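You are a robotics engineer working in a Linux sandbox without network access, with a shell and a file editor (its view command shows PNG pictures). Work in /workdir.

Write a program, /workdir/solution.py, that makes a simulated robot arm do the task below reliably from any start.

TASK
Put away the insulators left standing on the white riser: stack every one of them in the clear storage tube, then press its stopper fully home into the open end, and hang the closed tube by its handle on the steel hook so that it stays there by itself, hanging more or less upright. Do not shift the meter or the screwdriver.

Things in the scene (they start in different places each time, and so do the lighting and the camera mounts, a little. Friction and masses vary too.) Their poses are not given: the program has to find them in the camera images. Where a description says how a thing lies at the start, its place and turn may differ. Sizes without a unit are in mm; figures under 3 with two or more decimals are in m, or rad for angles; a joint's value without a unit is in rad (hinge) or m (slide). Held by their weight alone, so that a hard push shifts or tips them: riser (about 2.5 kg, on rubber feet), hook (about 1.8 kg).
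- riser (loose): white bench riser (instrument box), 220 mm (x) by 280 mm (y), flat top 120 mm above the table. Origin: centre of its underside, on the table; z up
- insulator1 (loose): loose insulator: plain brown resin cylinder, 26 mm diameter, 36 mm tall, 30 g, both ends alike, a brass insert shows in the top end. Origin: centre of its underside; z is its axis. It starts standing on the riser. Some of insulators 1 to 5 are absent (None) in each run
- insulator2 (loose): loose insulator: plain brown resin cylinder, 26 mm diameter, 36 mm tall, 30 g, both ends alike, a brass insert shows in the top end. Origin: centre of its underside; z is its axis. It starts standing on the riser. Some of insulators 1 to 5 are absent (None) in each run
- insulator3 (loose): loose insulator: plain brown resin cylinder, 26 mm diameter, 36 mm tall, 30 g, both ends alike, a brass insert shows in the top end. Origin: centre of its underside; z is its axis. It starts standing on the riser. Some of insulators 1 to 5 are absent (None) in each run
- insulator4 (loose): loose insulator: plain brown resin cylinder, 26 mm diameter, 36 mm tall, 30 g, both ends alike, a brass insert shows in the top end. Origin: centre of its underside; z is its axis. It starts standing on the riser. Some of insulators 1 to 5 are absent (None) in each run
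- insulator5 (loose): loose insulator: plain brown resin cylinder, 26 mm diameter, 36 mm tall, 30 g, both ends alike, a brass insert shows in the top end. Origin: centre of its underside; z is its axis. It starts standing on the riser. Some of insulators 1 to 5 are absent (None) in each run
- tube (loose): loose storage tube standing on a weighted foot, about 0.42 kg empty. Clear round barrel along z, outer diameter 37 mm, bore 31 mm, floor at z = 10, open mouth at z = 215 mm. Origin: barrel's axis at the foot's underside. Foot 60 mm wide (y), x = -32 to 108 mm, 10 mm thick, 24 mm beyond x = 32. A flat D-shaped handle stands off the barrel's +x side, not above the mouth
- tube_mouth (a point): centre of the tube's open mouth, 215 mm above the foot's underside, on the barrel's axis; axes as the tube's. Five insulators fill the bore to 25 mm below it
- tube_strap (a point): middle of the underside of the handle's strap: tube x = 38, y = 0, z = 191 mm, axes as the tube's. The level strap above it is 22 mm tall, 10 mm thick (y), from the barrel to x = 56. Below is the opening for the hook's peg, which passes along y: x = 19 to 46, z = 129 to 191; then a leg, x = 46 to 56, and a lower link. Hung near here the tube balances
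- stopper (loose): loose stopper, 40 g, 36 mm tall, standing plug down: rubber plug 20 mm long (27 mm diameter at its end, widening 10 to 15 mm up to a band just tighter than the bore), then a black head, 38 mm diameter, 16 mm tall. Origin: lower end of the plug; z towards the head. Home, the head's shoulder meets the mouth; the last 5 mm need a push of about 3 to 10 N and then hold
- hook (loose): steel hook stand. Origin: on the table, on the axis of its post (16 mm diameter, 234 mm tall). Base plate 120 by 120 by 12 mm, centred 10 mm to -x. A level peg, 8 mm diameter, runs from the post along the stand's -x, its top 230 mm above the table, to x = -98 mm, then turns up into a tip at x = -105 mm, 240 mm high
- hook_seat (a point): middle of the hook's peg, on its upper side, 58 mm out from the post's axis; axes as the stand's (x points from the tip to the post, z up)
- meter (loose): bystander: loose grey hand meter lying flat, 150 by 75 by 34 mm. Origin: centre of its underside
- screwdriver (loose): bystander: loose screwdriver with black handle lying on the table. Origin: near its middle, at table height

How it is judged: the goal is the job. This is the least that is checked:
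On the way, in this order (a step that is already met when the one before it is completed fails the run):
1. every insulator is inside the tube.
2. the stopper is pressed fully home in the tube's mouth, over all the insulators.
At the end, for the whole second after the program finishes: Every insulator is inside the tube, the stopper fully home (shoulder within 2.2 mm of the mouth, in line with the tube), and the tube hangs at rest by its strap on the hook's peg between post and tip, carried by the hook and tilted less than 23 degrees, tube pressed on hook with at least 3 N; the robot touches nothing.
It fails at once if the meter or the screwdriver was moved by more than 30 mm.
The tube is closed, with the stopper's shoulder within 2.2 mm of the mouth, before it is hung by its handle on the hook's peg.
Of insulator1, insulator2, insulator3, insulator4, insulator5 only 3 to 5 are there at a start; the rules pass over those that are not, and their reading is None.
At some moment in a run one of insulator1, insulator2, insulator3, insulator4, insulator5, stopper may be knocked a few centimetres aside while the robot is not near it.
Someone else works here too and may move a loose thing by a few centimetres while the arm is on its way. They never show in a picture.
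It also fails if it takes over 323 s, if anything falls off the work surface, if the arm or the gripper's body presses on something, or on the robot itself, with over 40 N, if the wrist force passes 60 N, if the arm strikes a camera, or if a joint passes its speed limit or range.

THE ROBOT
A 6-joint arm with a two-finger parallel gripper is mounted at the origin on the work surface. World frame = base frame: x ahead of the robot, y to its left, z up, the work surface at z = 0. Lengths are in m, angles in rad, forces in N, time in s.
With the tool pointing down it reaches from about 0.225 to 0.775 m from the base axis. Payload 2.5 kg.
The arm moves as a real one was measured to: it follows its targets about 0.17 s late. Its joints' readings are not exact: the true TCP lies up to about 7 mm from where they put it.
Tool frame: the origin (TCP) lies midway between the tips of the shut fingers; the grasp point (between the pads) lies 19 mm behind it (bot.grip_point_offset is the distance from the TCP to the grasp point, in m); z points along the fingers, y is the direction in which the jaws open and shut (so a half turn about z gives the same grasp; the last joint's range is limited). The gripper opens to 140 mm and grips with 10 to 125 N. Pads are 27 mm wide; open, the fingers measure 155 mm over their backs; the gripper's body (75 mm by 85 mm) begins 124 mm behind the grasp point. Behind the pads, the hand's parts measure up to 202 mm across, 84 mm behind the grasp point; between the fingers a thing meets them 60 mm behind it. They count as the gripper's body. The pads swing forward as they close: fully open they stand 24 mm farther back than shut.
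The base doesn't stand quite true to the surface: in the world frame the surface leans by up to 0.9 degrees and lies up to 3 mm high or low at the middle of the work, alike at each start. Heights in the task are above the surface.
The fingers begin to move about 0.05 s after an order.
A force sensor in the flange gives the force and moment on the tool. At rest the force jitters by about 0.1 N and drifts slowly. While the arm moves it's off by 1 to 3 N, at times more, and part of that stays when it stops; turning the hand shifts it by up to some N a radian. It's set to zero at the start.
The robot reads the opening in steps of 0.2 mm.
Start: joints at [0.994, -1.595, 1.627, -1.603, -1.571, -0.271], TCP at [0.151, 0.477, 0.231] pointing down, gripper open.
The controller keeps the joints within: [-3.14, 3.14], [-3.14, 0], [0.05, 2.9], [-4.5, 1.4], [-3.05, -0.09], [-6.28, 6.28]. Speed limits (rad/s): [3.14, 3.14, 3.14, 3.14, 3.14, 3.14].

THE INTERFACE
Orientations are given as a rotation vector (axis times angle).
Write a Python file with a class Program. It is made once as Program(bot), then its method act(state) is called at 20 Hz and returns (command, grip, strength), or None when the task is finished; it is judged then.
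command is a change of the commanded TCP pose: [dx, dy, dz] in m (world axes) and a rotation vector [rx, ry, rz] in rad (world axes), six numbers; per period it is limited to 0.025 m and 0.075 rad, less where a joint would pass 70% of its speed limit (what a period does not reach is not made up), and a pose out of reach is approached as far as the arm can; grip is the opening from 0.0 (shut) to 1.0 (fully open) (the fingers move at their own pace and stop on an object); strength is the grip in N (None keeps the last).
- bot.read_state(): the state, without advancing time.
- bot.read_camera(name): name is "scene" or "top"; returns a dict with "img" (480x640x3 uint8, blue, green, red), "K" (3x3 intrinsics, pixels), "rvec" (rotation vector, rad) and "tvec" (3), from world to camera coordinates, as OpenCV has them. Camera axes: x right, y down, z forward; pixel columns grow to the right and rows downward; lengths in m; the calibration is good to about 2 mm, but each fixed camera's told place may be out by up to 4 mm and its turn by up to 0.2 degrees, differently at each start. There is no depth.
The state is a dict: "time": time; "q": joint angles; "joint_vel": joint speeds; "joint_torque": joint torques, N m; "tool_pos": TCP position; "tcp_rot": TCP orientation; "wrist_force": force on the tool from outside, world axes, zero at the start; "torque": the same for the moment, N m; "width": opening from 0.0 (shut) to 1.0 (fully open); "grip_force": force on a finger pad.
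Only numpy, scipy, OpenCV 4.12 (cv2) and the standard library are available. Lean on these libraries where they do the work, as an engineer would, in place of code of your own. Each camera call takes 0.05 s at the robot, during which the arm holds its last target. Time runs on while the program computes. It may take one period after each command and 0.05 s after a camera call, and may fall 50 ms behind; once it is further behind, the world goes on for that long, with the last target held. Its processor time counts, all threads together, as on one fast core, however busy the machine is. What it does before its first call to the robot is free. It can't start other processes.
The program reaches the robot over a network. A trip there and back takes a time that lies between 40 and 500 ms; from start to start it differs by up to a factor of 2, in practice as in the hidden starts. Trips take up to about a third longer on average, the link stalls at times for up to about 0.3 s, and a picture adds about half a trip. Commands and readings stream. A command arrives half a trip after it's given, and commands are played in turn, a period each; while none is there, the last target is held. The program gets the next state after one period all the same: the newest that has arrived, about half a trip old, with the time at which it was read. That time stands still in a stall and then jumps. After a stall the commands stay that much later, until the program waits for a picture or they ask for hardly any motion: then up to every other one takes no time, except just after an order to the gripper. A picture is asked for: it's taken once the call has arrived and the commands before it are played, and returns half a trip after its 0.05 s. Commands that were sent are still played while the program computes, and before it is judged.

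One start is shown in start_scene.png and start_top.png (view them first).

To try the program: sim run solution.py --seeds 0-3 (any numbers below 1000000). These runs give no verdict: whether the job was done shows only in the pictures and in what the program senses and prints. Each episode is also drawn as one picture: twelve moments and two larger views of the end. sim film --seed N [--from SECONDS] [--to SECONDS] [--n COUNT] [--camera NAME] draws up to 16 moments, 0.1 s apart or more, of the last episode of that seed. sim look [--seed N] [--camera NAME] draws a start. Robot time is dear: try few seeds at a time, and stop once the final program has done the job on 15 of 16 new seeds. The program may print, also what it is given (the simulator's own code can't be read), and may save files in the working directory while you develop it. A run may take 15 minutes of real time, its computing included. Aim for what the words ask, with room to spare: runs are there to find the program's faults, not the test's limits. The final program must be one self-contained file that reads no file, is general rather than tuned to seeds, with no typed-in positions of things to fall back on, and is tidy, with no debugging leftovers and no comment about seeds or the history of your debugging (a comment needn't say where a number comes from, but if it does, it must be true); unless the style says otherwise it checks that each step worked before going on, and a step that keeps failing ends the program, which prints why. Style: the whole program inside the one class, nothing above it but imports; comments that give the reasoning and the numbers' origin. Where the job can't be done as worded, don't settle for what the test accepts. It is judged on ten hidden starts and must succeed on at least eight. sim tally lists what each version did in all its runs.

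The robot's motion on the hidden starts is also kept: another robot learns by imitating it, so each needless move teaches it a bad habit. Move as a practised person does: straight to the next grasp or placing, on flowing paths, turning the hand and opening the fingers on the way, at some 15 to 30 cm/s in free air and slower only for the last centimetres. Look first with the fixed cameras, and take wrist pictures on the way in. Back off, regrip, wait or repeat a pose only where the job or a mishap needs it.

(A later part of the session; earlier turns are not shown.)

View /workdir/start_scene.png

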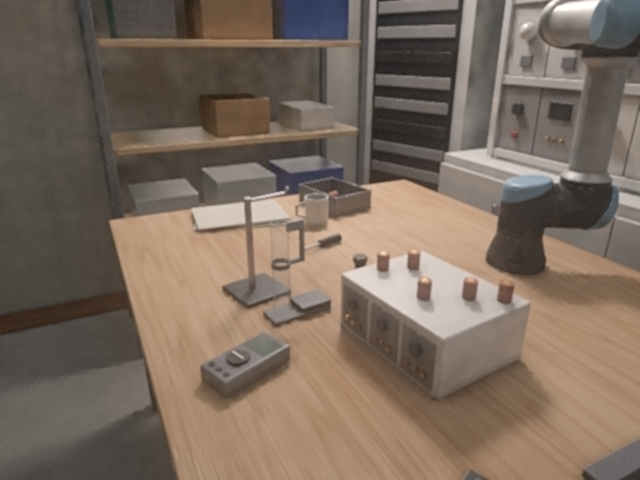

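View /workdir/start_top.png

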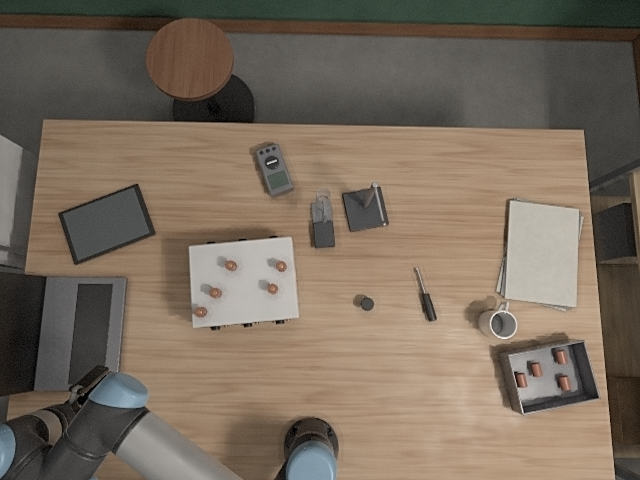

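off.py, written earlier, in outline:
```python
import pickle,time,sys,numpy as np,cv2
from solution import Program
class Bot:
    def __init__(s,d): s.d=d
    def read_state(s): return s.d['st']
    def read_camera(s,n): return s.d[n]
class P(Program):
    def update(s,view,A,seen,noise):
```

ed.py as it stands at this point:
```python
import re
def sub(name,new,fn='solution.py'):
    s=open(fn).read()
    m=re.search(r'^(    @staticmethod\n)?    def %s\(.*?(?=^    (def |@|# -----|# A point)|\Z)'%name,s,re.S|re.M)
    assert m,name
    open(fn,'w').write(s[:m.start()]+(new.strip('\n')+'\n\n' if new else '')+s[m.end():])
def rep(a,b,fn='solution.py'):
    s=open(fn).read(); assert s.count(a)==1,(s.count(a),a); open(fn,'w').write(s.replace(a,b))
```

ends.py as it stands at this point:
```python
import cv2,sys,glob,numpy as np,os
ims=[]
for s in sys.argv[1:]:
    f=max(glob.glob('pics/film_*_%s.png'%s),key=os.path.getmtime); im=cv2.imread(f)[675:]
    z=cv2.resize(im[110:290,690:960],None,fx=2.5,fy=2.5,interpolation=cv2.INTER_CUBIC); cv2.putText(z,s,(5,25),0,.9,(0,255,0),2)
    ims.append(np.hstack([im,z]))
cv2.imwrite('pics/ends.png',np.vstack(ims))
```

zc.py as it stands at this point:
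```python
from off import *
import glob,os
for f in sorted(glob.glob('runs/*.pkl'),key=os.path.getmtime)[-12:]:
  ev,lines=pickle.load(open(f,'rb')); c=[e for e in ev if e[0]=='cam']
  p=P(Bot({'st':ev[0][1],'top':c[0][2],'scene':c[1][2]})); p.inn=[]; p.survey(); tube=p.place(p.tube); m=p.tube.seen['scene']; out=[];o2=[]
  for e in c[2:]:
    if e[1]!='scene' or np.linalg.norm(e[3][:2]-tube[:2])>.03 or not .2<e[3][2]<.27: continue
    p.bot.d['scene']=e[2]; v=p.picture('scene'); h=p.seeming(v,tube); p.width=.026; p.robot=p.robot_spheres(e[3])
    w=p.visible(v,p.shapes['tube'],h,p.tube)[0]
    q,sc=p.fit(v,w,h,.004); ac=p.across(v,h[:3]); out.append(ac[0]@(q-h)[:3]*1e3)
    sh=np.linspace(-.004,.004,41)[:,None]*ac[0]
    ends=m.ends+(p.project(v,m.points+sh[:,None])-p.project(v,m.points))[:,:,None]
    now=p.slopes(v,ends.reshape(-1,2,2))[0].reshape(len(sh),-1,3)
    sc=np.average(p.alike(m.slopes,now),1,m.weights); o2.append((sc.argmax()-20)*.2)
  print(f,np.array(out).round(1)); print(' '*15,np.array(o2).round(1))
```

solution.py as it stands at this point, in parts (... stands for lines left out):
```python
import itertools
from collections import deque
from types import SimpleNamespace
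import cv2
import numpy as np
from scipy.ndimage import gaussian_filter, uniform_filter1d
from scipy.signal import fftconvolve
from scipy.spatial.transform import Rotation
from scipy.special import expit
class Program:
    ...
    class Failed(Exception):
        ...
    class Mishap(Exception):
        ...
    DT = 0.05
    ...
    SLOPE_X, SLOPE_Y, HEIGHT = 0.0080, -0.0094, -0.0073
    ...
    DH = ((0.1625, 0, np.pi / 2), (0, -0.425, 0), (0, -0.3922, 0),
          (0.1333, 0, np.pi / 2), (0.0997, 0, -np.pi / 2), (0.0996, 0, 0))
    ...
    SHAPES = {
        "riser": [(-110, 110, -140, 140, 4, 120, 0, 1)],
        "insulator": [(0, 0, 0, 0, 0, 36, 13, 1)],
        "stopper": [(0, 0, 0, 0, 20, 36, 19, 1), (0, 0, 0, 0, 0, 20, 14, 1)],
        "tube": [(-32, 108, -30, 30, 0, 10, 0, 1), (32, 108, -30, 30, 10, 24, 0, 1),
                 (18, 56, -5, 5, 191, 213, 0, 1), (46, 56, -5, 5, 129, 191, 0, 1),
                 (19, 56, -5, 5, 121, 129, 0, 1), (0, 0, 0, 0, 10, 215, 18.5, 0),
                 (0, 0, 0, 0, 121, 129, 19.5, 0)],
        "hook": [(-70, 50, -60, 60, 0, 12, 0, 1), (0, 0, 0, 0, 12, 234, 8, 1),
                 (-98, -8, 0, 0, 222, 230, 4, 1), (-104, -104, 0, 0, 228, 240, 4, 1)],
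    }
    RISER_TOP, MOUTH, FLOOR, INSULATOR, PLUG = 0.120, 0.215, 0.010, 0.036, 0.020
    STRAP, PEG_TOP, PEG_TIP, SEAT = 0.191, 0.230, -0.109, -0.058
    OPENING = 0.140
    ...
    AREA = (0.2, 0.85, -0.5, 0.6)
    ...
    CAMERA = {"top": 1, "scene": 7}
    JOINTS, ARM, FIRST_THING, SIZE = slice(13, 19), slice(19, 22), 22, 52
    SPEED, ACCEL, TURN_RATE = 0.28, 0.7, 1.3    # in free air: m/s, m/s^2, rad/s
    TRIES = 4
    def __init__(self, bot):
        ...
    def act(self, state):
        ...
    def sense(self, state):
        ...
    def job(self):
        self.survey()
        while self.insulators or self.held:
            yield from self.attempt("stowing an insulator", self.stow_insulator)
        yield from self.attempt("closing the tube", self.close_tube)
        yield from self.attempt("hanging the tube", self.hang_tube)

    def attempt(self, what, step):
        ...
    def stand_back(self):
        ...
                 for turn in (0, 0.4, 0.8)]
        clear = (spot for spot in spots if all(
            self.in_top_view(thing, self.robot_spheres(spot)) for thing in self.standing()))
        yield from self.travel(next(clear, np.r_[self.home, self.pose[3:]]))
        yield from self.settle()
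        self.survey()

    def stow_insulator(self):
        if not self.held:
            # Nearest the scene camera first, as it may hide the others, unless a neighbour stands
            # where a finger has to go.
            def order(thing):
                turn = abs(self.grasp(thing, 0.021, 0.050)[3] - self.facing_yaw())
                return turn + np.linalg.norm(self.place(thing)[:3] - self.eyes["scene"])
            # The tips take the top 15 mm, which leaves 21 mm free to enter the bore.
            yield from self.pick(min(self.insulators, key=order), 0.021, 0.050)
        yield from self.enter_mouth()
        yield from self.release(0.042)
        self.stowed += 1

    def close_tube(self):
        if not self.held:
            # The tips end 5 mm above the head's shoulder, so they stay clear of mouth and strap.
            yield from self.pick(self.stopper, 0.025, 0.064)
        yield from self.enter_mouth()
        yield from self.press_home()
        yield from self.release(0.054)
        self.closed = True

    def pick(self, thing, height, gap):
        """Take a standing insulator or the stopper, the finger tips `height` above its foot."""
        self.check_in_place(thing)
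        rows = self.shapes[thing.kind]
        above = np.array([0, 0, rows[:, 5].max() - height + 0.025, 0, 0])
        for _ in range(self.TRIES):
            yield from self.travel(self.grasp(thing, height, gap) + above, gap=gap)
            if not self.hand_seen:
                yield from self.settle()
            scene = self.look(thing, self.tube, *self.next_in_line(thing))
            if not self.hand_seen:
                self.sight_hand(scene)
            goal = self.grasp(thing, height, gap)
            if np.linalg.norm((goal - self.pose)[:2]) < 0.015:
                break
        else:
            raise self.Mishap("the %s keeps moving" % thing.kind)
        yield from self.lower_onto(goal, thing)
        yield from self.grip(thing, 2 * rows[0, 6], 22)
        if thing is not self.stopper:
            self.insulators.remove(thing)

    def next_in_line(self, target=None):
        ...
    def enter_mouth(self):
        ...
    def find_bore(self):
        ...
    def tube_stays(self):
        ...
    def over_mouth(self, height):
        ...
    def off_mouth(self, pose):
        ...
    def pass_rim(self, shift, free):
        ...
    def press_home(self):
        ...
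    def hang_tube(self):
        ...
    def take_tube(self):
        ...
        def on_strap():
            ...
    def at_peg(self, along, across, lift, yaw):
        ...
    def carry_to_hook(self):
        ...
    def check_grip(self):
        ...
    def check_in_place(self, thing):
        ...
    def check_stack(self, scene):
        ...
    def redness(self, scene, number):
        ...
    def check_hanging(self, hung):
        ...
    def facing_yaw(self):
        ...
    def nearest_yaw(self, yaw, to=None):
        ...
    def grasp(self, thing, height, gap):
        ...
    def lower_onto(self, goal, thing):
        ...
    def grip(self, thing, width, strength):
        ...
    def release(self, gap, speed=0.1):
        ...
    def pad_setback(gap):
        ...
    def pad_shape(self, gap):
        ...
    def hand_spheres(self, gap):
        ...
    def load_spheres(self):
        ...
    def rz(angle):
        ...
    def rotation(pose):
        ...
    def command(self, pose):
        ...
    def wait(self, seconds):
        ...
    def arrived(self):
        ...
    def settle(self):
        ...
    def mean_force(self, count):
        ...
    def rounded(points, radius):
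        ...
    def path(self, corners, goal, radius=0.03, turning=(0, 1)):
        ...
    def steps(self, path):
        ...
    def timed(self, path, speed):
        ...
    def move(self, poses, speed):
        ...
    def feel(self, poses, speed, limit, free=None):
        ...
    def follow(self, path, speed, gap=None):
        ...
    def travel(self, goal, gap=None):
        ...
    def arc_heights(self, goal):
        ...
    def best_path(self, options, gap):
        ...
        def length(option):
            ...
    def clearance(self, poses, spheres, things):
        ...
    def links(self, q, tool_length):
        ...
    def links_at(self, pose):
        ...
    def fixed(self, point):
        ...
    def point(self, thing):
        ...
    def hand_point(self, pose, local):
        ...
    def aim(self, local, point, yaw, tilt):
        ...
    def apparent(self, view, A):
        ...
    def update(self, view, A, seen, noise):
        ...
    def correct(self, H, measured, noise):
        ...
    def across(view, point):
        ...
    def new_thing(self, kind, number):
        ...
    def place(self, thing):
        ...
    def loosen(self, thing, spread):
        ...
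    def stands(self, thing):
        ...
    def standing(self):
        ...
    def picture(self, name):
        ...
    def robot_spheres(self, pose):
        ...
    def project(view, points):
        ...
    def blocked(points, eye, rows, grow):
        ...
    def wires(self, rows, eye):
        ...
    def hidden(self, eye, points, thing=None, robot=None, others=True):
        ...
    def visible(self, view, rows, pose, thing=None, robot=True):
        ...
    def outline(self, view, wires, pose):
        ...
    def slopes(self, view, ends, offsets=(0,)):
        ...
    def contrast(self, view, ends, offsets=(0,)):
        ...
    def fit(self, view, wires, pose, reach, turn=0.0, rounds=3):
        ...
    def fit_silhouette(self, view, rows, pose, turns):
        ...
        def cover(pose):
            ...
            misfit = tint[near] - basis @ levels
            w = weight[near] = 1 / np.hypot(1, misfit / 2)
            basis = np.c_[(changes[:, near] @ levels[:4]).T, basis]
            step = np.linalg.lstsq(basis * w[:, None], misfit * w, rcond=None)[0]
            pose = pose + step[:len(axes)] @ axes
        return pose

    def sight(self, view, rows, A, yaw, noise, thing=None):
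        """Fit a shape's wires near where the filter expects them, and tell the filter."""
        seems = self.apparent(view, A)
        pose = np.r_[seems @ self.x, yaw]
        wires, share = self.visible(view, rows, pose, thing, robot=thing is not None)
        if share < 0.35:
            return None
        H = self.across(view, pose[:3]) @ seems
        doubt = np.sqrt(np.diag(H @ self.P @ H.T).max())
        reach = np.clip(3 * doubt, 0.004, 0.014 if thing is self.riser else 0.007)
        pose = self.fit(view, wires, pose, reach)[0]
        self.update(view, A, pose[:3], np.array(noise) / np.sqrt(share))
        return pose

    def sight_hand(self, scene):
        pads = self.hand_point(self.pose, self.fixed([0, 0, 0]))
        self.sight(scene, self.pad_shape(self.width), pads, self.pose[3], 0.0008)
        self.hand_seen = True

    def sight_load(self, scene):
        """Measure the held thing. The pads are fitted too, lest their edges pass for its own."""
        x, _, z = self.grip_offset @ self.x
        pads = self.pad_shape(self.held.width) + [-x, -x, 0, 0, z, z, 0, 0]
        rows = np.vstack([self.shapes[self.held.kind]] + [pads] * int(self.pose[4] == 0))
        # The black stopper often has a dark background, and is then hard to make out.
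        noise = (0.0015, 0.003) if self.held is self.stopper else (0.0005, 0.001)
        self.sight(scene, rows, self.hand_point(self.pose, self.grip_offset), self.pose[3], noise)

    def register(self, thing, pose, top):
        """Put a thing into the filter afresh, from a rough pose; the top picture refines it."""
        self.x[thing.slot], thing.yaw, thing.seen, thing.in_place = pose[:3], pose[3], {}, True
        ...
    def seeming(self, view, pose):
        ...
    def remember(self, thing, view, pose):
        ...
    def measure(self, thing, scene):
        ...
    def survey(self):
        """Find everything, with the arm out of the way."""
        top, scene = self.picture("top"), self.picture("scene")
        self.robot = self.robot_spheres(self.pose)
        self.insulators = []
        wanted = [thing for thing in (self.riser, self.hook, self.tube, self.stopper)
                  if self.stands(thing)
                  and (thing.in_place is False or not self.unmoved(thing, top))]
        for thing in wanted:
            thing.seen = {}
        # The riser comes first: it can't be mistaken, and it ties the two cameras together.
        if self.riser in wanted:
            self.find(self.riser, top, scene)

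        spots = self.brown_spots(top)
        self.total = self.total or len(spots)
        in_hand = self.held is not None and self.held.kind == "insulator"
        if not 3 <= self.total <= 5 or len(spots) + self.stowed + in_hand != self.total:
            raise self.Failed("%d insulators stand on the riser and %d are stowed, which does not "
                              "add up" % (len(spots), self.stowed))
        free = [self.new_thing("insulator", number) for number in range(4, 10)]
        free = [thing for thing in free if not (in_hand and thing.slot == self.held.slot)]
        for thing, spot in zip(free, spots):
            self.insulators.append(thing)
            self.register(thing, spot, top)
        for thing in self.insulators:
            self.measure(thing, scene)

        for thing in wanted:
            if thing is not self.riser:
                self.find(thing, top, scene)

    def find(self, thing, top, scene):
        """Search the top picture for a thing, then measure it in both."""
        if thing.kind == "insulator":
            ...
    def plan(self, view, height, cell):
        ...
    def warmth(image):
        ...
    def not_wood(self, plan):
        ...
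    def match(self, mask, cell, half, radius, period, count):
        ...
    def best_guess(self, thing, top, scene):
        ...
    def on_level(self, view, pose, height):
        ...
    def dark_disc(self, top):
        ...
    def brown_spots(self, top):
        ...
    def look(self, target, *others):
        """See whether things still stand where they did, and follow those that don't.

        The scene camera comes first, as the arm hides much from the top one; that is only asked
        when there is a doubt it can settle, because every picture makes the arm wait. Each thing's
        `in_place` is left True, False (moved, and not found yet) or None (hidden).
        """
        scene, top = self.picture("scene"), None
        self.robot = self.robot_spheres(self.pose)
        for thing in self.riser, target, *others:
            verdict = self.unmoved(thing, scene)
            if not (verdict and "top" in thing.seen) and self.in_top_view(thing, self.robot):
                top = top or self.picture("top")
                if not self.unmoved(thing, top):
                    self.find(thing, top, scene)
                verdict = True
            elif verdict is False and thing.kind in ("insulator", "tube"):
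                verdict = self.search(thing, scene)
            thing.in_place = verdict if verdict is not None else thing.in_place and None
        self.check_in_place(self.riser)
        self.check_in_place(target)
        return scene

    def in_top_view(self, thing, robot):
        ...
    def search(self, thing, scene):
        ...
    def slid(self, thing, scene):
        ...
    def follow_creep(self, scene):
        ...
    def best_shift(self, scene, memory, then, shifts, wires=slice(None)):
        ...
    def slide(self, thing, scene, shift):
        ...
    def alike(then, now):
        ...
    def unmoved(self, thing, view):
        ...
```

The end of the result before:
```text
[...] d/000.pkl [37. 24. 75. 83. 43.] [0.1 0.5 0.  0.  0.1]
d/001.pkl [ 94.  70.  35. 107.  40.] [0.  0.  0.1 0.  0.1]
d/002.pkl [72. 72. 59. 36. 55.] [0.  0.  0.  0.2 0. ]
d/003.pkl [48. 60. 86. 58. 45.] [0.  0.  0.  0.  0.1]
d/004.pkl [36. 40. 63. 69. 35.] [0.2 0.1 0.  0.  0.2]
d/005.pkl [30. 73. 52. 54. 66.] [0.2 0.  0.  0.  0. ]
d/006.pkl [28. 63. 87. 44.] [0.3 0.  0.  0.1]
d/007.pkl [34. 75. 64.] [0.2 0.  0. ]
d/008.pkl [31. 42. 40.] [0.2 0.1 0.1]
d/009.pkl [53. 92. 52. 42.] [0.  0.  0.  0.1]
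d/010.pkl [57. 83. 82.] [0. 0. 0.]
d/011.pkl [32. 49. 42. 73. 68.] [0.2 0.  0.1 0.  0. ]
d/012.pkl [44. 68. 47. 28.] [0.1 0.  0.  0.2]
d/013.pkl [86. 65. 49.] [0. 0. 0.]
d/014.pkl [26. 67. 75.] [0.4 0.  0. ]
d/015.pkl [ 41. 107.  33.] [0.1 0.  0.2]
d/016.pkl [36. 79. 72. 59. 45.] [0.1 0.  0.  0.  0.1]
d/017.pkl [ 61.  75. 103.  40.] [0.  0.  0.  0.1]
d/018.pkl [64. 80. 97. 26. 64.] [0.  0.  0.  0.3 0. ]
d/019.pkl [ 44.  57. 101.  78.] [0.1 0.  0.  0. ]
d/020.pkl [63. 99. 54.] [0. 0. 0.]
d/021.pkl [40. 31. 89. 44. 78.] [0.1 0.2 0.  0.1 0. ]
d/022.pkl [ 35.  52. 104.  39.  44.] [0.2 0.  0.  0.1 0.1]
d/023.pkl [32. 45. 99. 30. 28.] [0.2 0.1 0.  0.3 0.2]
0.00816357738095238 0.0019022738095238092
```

```bash
cd /workdir && for a in "101 28.3 29.2" "102 9.9 10.8" "103 21.7 22.6" "104 27.0 27.9" "100 7.4 8.3" "40 18.0 18.9" "42 31.9 32.8"; do set -- $a; sim film --seed $1 --from $2 --to $3 --n 4 --camera scene; done > f.txt; cat f.txt; python3 - <<'EOF'
import cv2,numpy as np
ims=[cv2.imread(l.split()[-1]) for l in open('f.txt')]; print([i.shape for i in ims])
out=[]
for im in ims:
    h,w=im.shape[:2]; t=[im[:h//2,:w//2],im[h//2:,w//2:]] if h>w/2 else [im[:,:w//4],im[:,-w//4:]]
    out.append(np.hstack([cv2.resize(x,(480,360)) for x in t]))
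out.append(out[0]*0); cv2.imwrite('pics/z.png',np.vstack([np.hstack(out[i:i+2]) for i in range(0,8,2)]))
EOF
```

View /workdir/pics/z.png

```text
picture: /workdir/pics/part_3_101.png
picture: /workdir/pics/part_4_102.png
picture: /workdir/pics/part_5_103.png
picture: /workdir/pics/part_6_104.png
picture: /workdir/pics/part_7_100.png
picture: /workdir/pics/part_8_40.png
picture: /workdir/pics/part_9_42.png
[(900, 1200, 3), (900, 1200, 3), (900, 1200, 3), (900, 1200, 3), (900, 1200, 3), (900, 1200, 3), (900, 1200, 3)]
```

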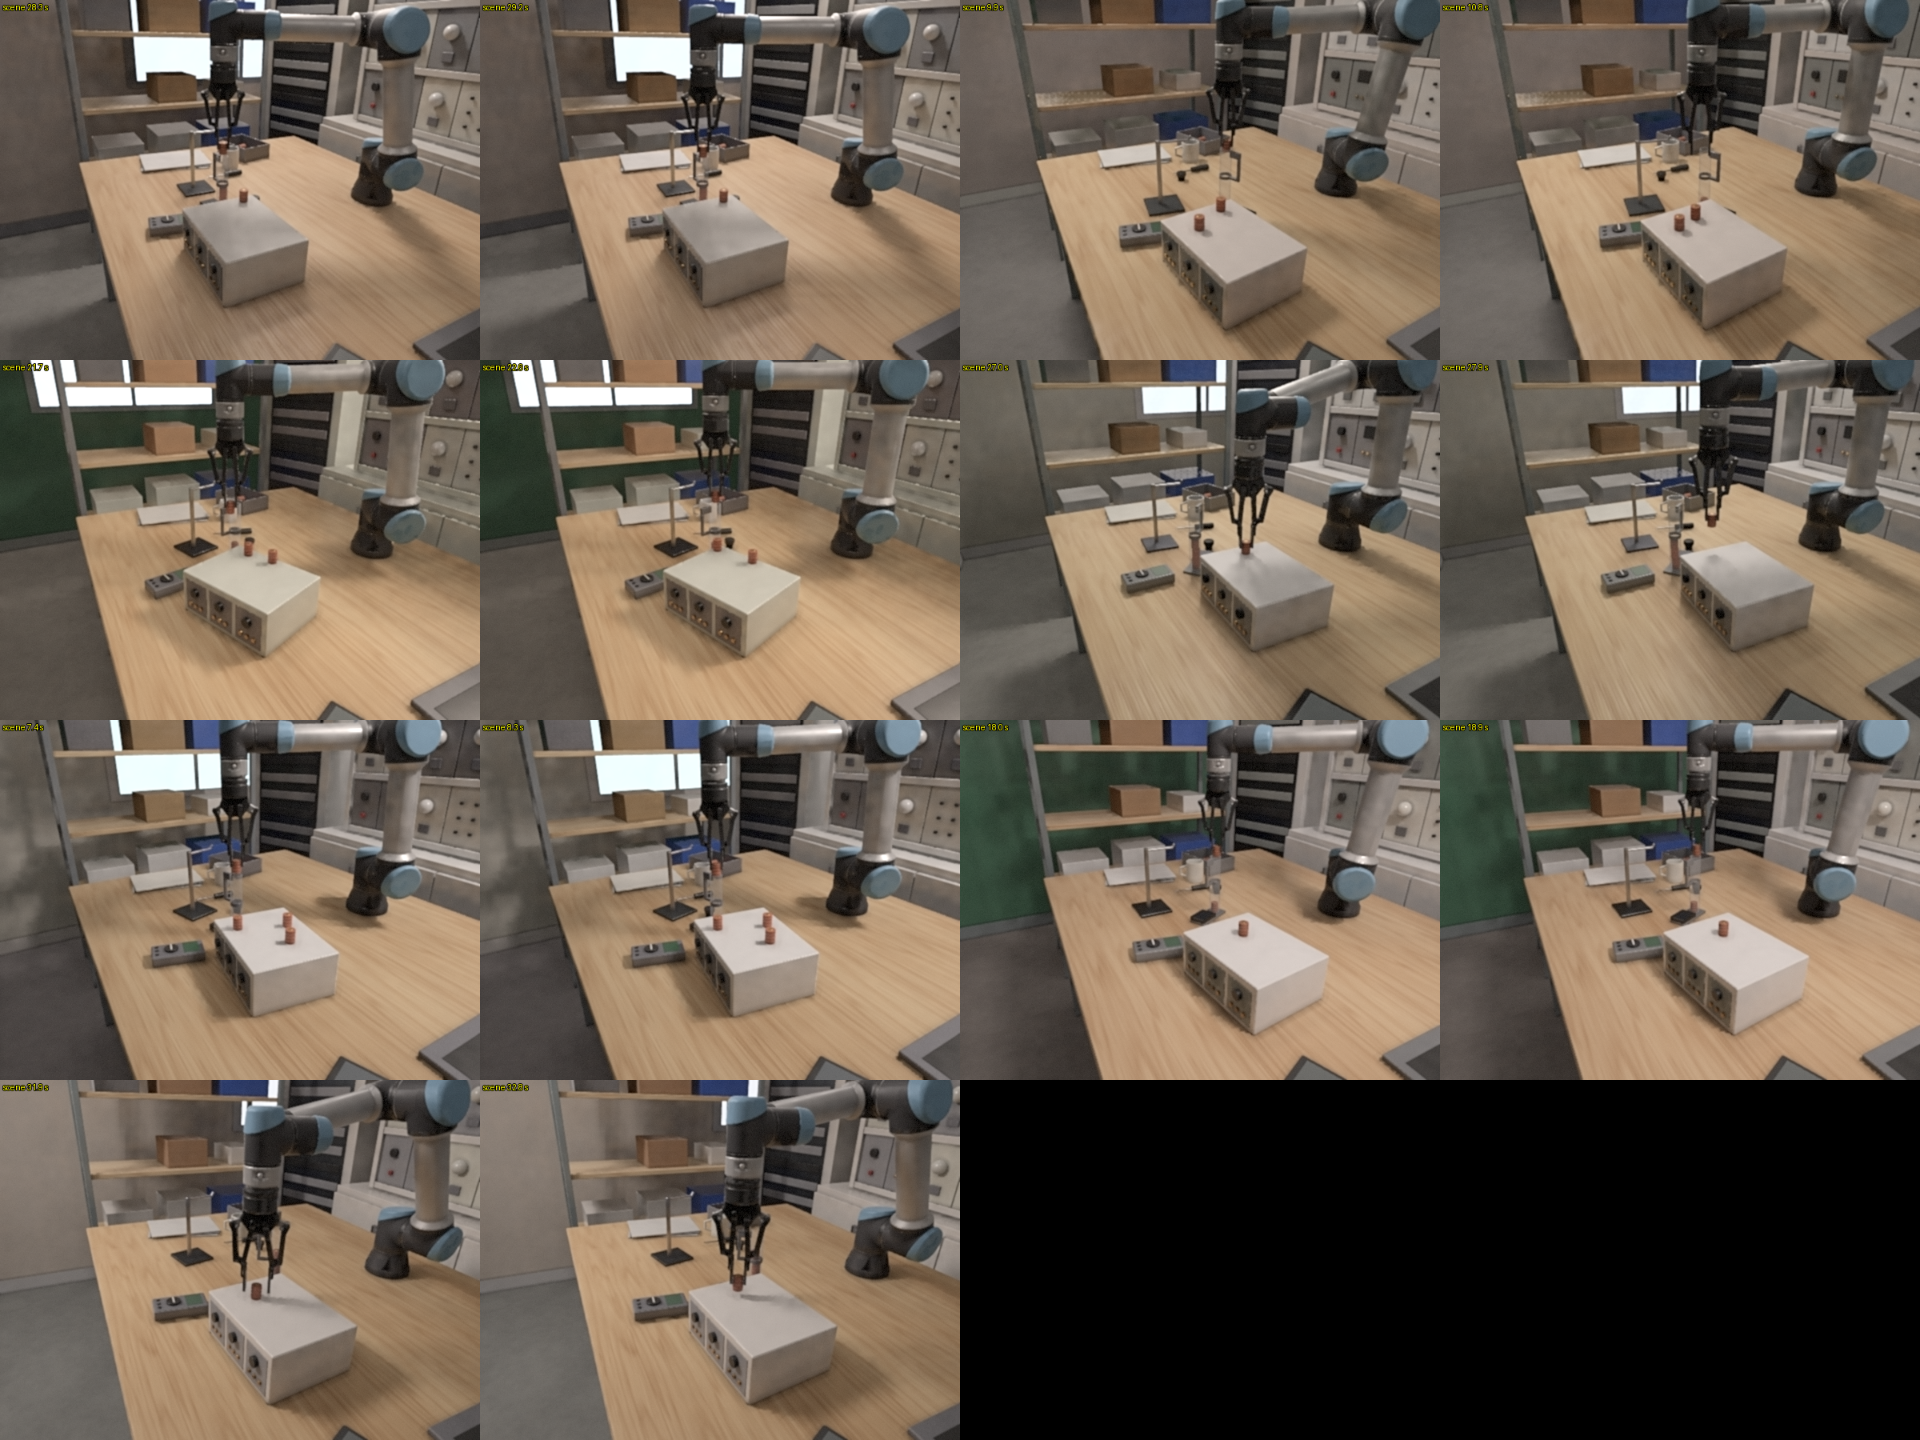

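```bash
cd /workdir && cat > zh.py <<'EOF'
from off import *
import glob,os
ims=[]
for f in sorted(glob.glob('runs/*.pkl'),key=os.path.getmtime)[-12:]:
  ev,lines=pickle.load(open(f,'rb')); c=[e for e in ev if e[0]=='cam']
  p=P(Bot({'st':ev[0][1],'top':c[0][2],'scene':c[1][2]})); p.inn=[]; p.survey(); out=[]
  if ev[-1][0]!='x': continue
  p.x[:22]=ev[-1][1][:22]; p.insulators=[]
  for e in c[2:]:
    if e[1]!='scene' or not .17<e[3][2]<.2: continue
    p.bot.d['scene']=e[2]; v=p.picture('scene'); p.pose=e[3]
    A=p.hand_point(e[3],p.fixed([0,0,0])); h=np.r_[p.apparent(v,A)@p.x,e[3][3]]
    w,share=p.visible(v,p.pad_shape(.05),h,None,False); q,sc=p.fit(v,w,h,.007)
    out.append('%s %.2f'%(p.across(v,h[:3])@(q-h)[:3]*1e3,sc))
    im=overlay(p,v,[(w,q)],h[:3]+[0,0,.035],48,210); cv2.putText(im,'%.2f'%sc,(5,20),0,.7,(0,255,255),2); ims.append(im)
  print(f[5:11],' | '.join(out))
while len(ims)%9: ims.append(ims[0]*0)
cv2.imwrite('pics/z.png',np.vstack([np.hstack(ims[i:i+9]) for i in range(0,len(ims),9)]))
EOF
python3 zh.py
```

View /workdir/pics/z.png

```text
693959 [0.2 0. ] 1.51 | [ 0.7 -6.8] 1.33 | [ 2.8 -6.4] 1.22
944085 [0.  0.2] 1.32 | [-5.3 -6.1] 1.39 | [-4.8 -5.9] 1.40 | [-4.8 -1.9] 1.27
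988090 [-0.  -0.4] 1.19 | [-2.8 -6.2] 1.29 | [-3.9 -6.3] 1.14
999752 [-0.2 -0.2] 1.15 | [-1.5 -5.4] 1.20 | [-2.7 -6.6] 1.21 | [-3.7 -7.4] 1.07
988043 [ 0.  -0.4] 1.30 | [-0.2 -5.7] 1.37 | [-1.3 -5.2] 1.52
059331 [-0.4  0. ] 1.53 | [-1.7 -7.7] 1.32 | [-0.7 -6.8] 1.49 | [-1.8 -6.8] 1.47 | [ 1.1 -6.3] 1.47
474300 [-0.  -0.2] 1.19 | [-2.2 -5.9] 1.38 | [-2.4 -6.3] 1.27
704688 [-0.   0.2] 1.32 | [ 2.  -5.7] 1.23 | [-0.9 -6.6] 1.36 | [ 2.6 -5.9] 1.27
518170 [-0.2  0. ] 1.25 | [-0.9 -5.4] 1.39 | [ 0.9 -4.8] 1.32 | [-0.8 -5.5] 1.38 | [-0.9 -4.9] 1.34
476421 [-0.2 -0.2] 1.20 | [-2.8 -5.9] 1.25 | [-5.9 -5. ] 0.62
454052 [-0.2  0. ] 1.15 | [-3.7 -7.9] 1.31 | [ 1.7 -5.5] 1.31 | [-5.  -6.3] 1.07 | [-3.3 -6.6] 1.32
500084 [-0.   0.2] 1.36 | [-2.2 -7.2] 1.24 | [ 1.7 -3.7] 1.28 | [ 1.1 -6.3] 1.11 | [ 4.3 -1.5] 1.00 | [-0.7 -6.5] 1.27 | [ 0.2 -5.9] 1.15
```

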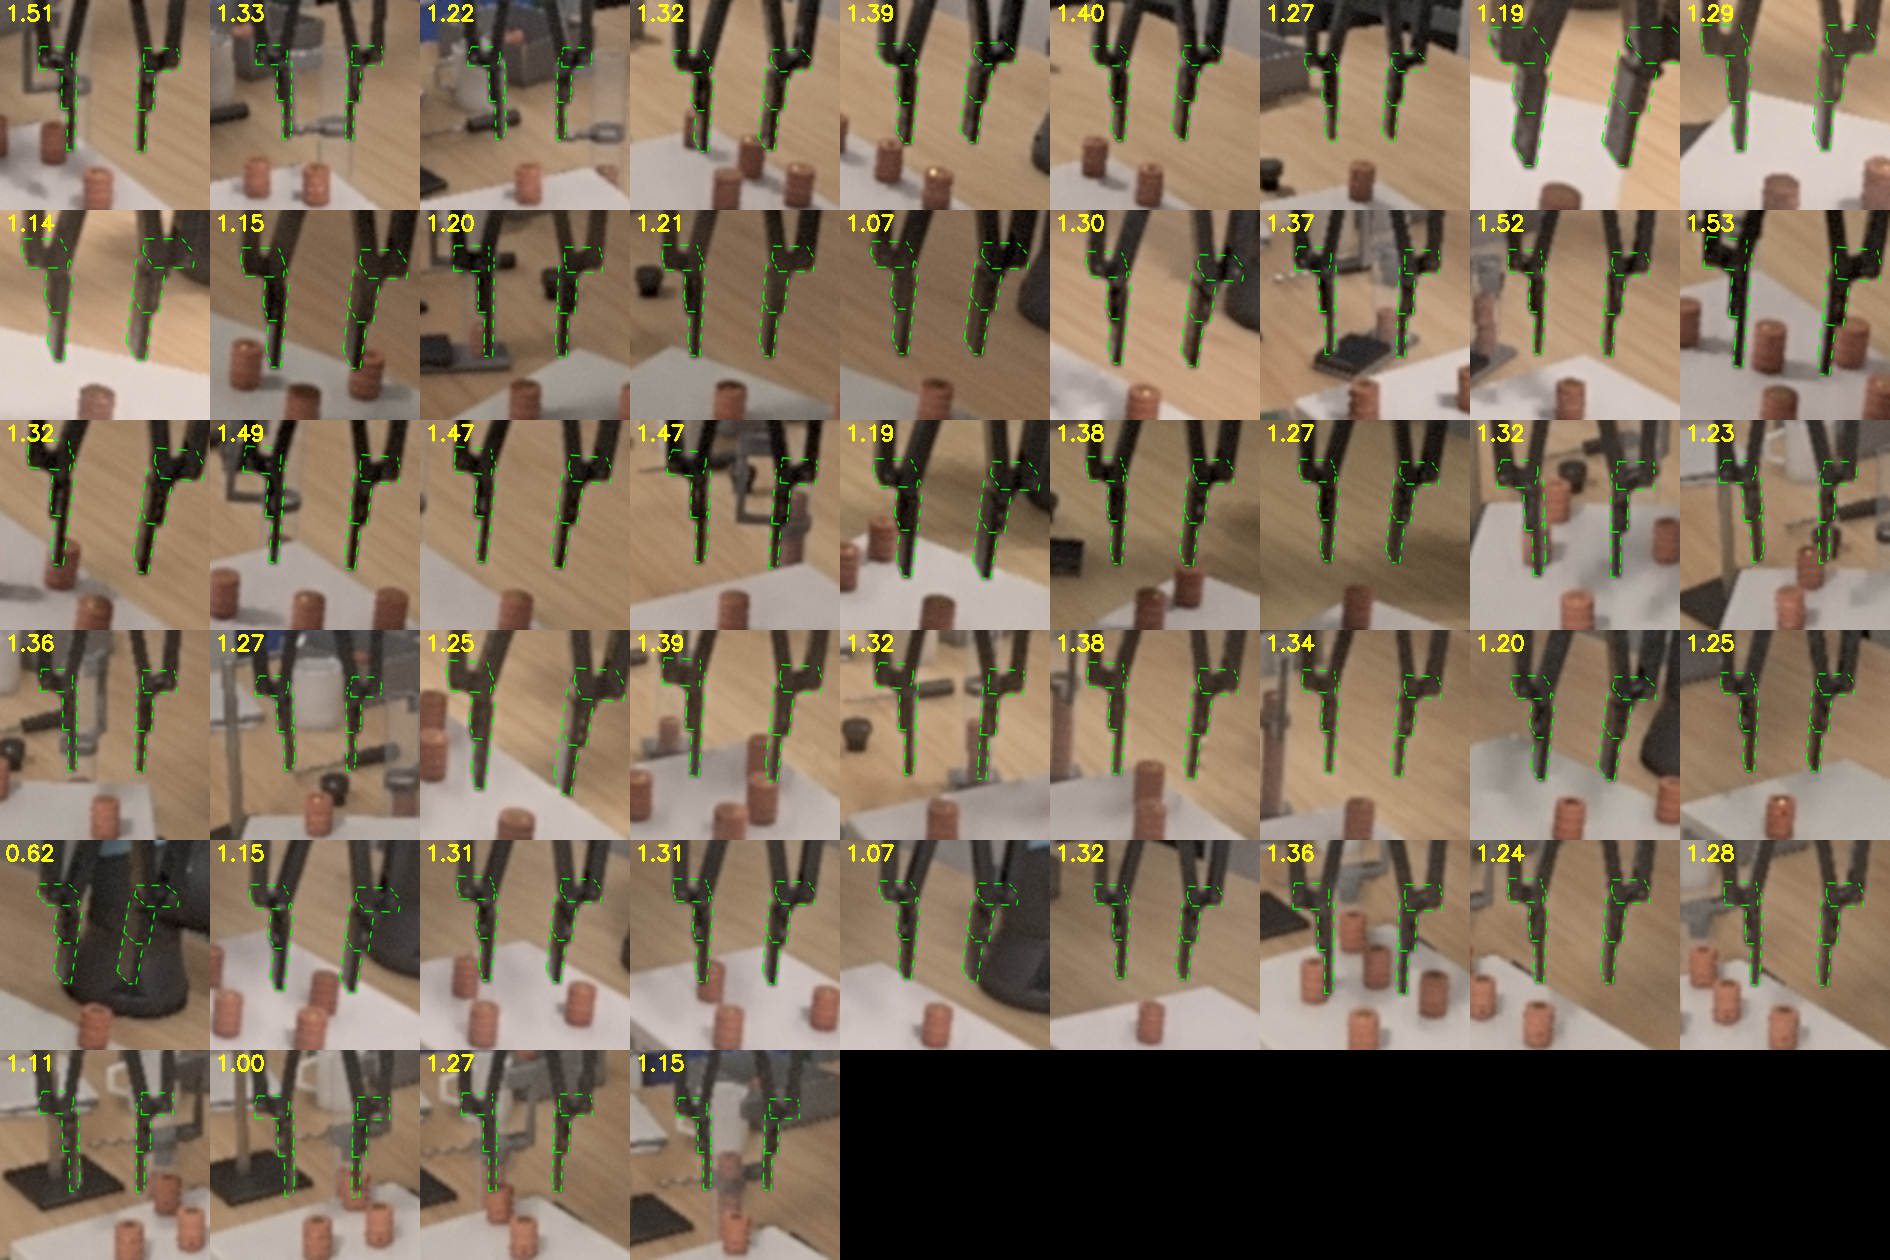

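```bash
cd /workdir && cp solution.py sol_e19.py && cat > e20.py <<'EOF'
from ed import *
sub('stow_insulator','''
    def stow_insulator(self):
        if not self.held:
            # The tips take the top 15 mm, which leaves 21 mm free to enter the bore.
            height, gap = 0.021, 0.050
            target = min(self.insulators, key=lambda thing: self.rank(thing, height, gap))
            yield from self.pick(target, height, gap)
        yield from self.enter_mouth()
        yield from self.release(0.042)
        self.stowed += 1

    def rank(self, thing, height, gap):
        """The insulator nearest the riser's edge goes first, as a knock could send it over.

        It waits if a neighbour stands where a finger has to go, or hides it from the scene camera.
        """
        point, riser = self.place(thing)[:3], self.place(self.riser)
        half = self.shapes["riser"][0, 1:4:2]
        to_edge = (half - np.abs((point - riser[:3]) @ self.rz(riser[3]))[:2]).min()
        turn = abs(self.grasp(thing, height, gap)[3] - self.facing_yaw())
        hidden = self.hidden(self.eyes["scene"], point + [[0, 0, self.INSULATOR / 2]], thing)[0]
        return to_edge + turn + 0.1 * hidden
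''')
rep('''    def sight(self, view, rows, A, yaw, noise, thing=None):
        """Fit a shape's wires near where the filter expects them, and tell the filter."""
''','''    def sight(self, view, rows, A, yaw, noise, thing=None, least_score=0):
        """Fit a shape's wires near where the filter expects them, and tell the filter."""
''')
rep('''        pose = self.fit(view, wires, pose, reach)[0]
        self.update(''','''        pose, score = self.fit(view, wires, pose, reach)
        if score < least_score:
            return None
        self.update(''')
sub('sight_hand','''
    def sight_hand(self, scene):
        """Measure the open fingers; if they don't show well, that is left to the next pick."""
        if self.upright():
            # They were seen to score 1 or more, but only 0.6 with the arm's dark base behind them.
            pads = self.hand_point(self.pose, self.fixed([0, 0, 0]))
            self.hand_seen = self.sight(scene, self.pad_shape(self.width), pads, self.pose[3],
                                        0.0008, least_score=0.9) is not None

    def upright(self):
        return bool(abs(self.pose[4]) < 0.01)
''')
rep("[pads] * int(self.pose[4] == 0)","[pads] * self.upright()")
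rep('''        if not 3 <= self.total <= 5 or len(spots) + self.stowed + in_hand != self.total:
            raise self.Failed("%d insulators stand on the riser and %d are stowed, which does not "
                              "add up" % (len(spots), self.stowed))
''','''        left = self.total - self.stowed - in_hand
        if not 3 <= self.total <= 5:
            raise self.Failed("%d insulators show on the riser instead of 3 to 5" % self.total)
        if len(spots) != left:
            raise self.Failed("%d insulators show on the riser instead of %d" % (len(spots), left))
''')
EOF
python3 e20.py; python3 -m pyflakes solution.py; awk 'length>100{print FNR": "$0}' solution.py; python3 - <<'EOF'
from off import *
import glob
for f in sorted(glob.glob('d/*.pkl')):
    d=pickle.load(open(f,'rb')); p=P(Bot(d)); p.inn=[]; p.survey(); o=[]; t0=time.process_time()
    while p.insulators:
        t=min(p.insulators,key=lambda t:p.rank(t,.021,.05)); o.append('%.0f%s'%(1e3*p.rank(t,.021,.05),'' if 'scene' in t.seen else '*')); p.insulators.remove(t)
    print(f,o,'%.2f'%(time.process_time()-t0))
EOF
```

```text
d/000.pkl ['24', '37', '43', '75', '83'] 0.21
d/001.pkl ['35', '40', '70', '94', '107'] 0.17
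d/002.pkl ['36', '55', '59', '72', '72'] 0.20
d/003.pkl ['45', '48', '58', '60', '86'] 0.09
d/004.pkl ['35', '36', '40', '63', '69'] 0.18
d/005.pkl ['30', '52', '54', '66', '73'] 0.19
d/006.pkl ['28', '44', '63', '87'] 0.11
d/007.pkl ['34', '64', '75'] 0.09
d/008.pkl ['31', '40', '42'] 0.09
d/009.pkl ['42', '52', '53', '92'] 0.13
d/010.pkl ['57', '82', '83'] 0.06
d/011.pkl ['32', '42', '49', '68', '73'] 0.25
d/012.pkl ['28', '44', '47', '68'] 0.13
d/013.pkl ['49', '65', '86'] 0.10
d/014.pkl ['26', '67', '75'] 0.08
d/015.pkl ['33', '41', '107'] 0.10
d/016.pkl ['36', '45', '59', '72', '79'] 0.21
d/017.pkl ['40', '61', '75', '103'] 0.14
d/018.pkl ['26', '64', '64', '80', '97'] 0.19
d/019.pkl ['44', '57', '78', '101'] 0.15
d/020.pkl ['54', '63', '99'] 0.10
d/021.pkl ['31', '40', '44', '78', '89'] 0.19
d/022.pkl ['35', '39', '44', '52', '104'] 0.20
d/023.pkl ['28', '30', '32', '45', '99'] 0.21
```

```bash
cd /workdir && cat > e21.py <<'EOF'
from ed import *
rep('''                    self.find(thing, top, scene)
                verdict = True
''','''                    self.find(thing, top, scene)
                elif verdict is False:      # it was only its background that changed
                    self.remember(thing, scene, self.seeming(scene, self.place(thing)))
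                verdict = True
''')
EOF
python3 e21.py; md5sum solution.py; sim run solution.py --seeds 200-203 | grep -v drawn; python3 ends.py 200 201 202 203
```

View /workdir/pics/ends.png

```text
1272408672eb04385e1b7bfc2d73bd95  solution.py
seed 200: ran (48.32 s, 0.28 s of it while the program computed)
  peaks (forces smoothed over 0.04 s; joint_speed as a share of its limit): {'wrist_N': 25.59, 'joint_speed': 0.4}
  printed:
    Done: 3 insulators stowed, the tube closed and hung.
seed 201: ran (48.51 s, 0.26 s of it while the program computed)
  peaks (forces smoothed over 0.04 s; joint_speed as a share of its limit): {'wrist_N': 26.56, 'joint_speed': 0.4}; upsets: ['insulator4 knocked at 10.1 s']
  printed:
    Done: 3 insulators stowed, the tube closed and hung.
seed 202: ran (62.87 s, 0.29 s of it while the program computed)
  peaks (forces smoothed over 0.04 s; joint_speed as a share of its limit): {'wrist_N': 25.82, 'joint_speed': 0.39}; upsets: ['insulator2 knocked at 32.2 s']
  printed:
    Done: 5 insulators stowed, the tube closed and hung.
seed 203: ran (44.76 s, 0.36 s of it while the program computed)
  peaks (forces smoothed over 0.04 s; joint_speed as a share of its limit): {'wrist_N': 25.33, 'joint_speed': 0.41}; upsets: ['stopper knocked at 13.8 s']
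  printed:
    Done: 3 insulators stowed, the tube closed and hung.
4 run
```

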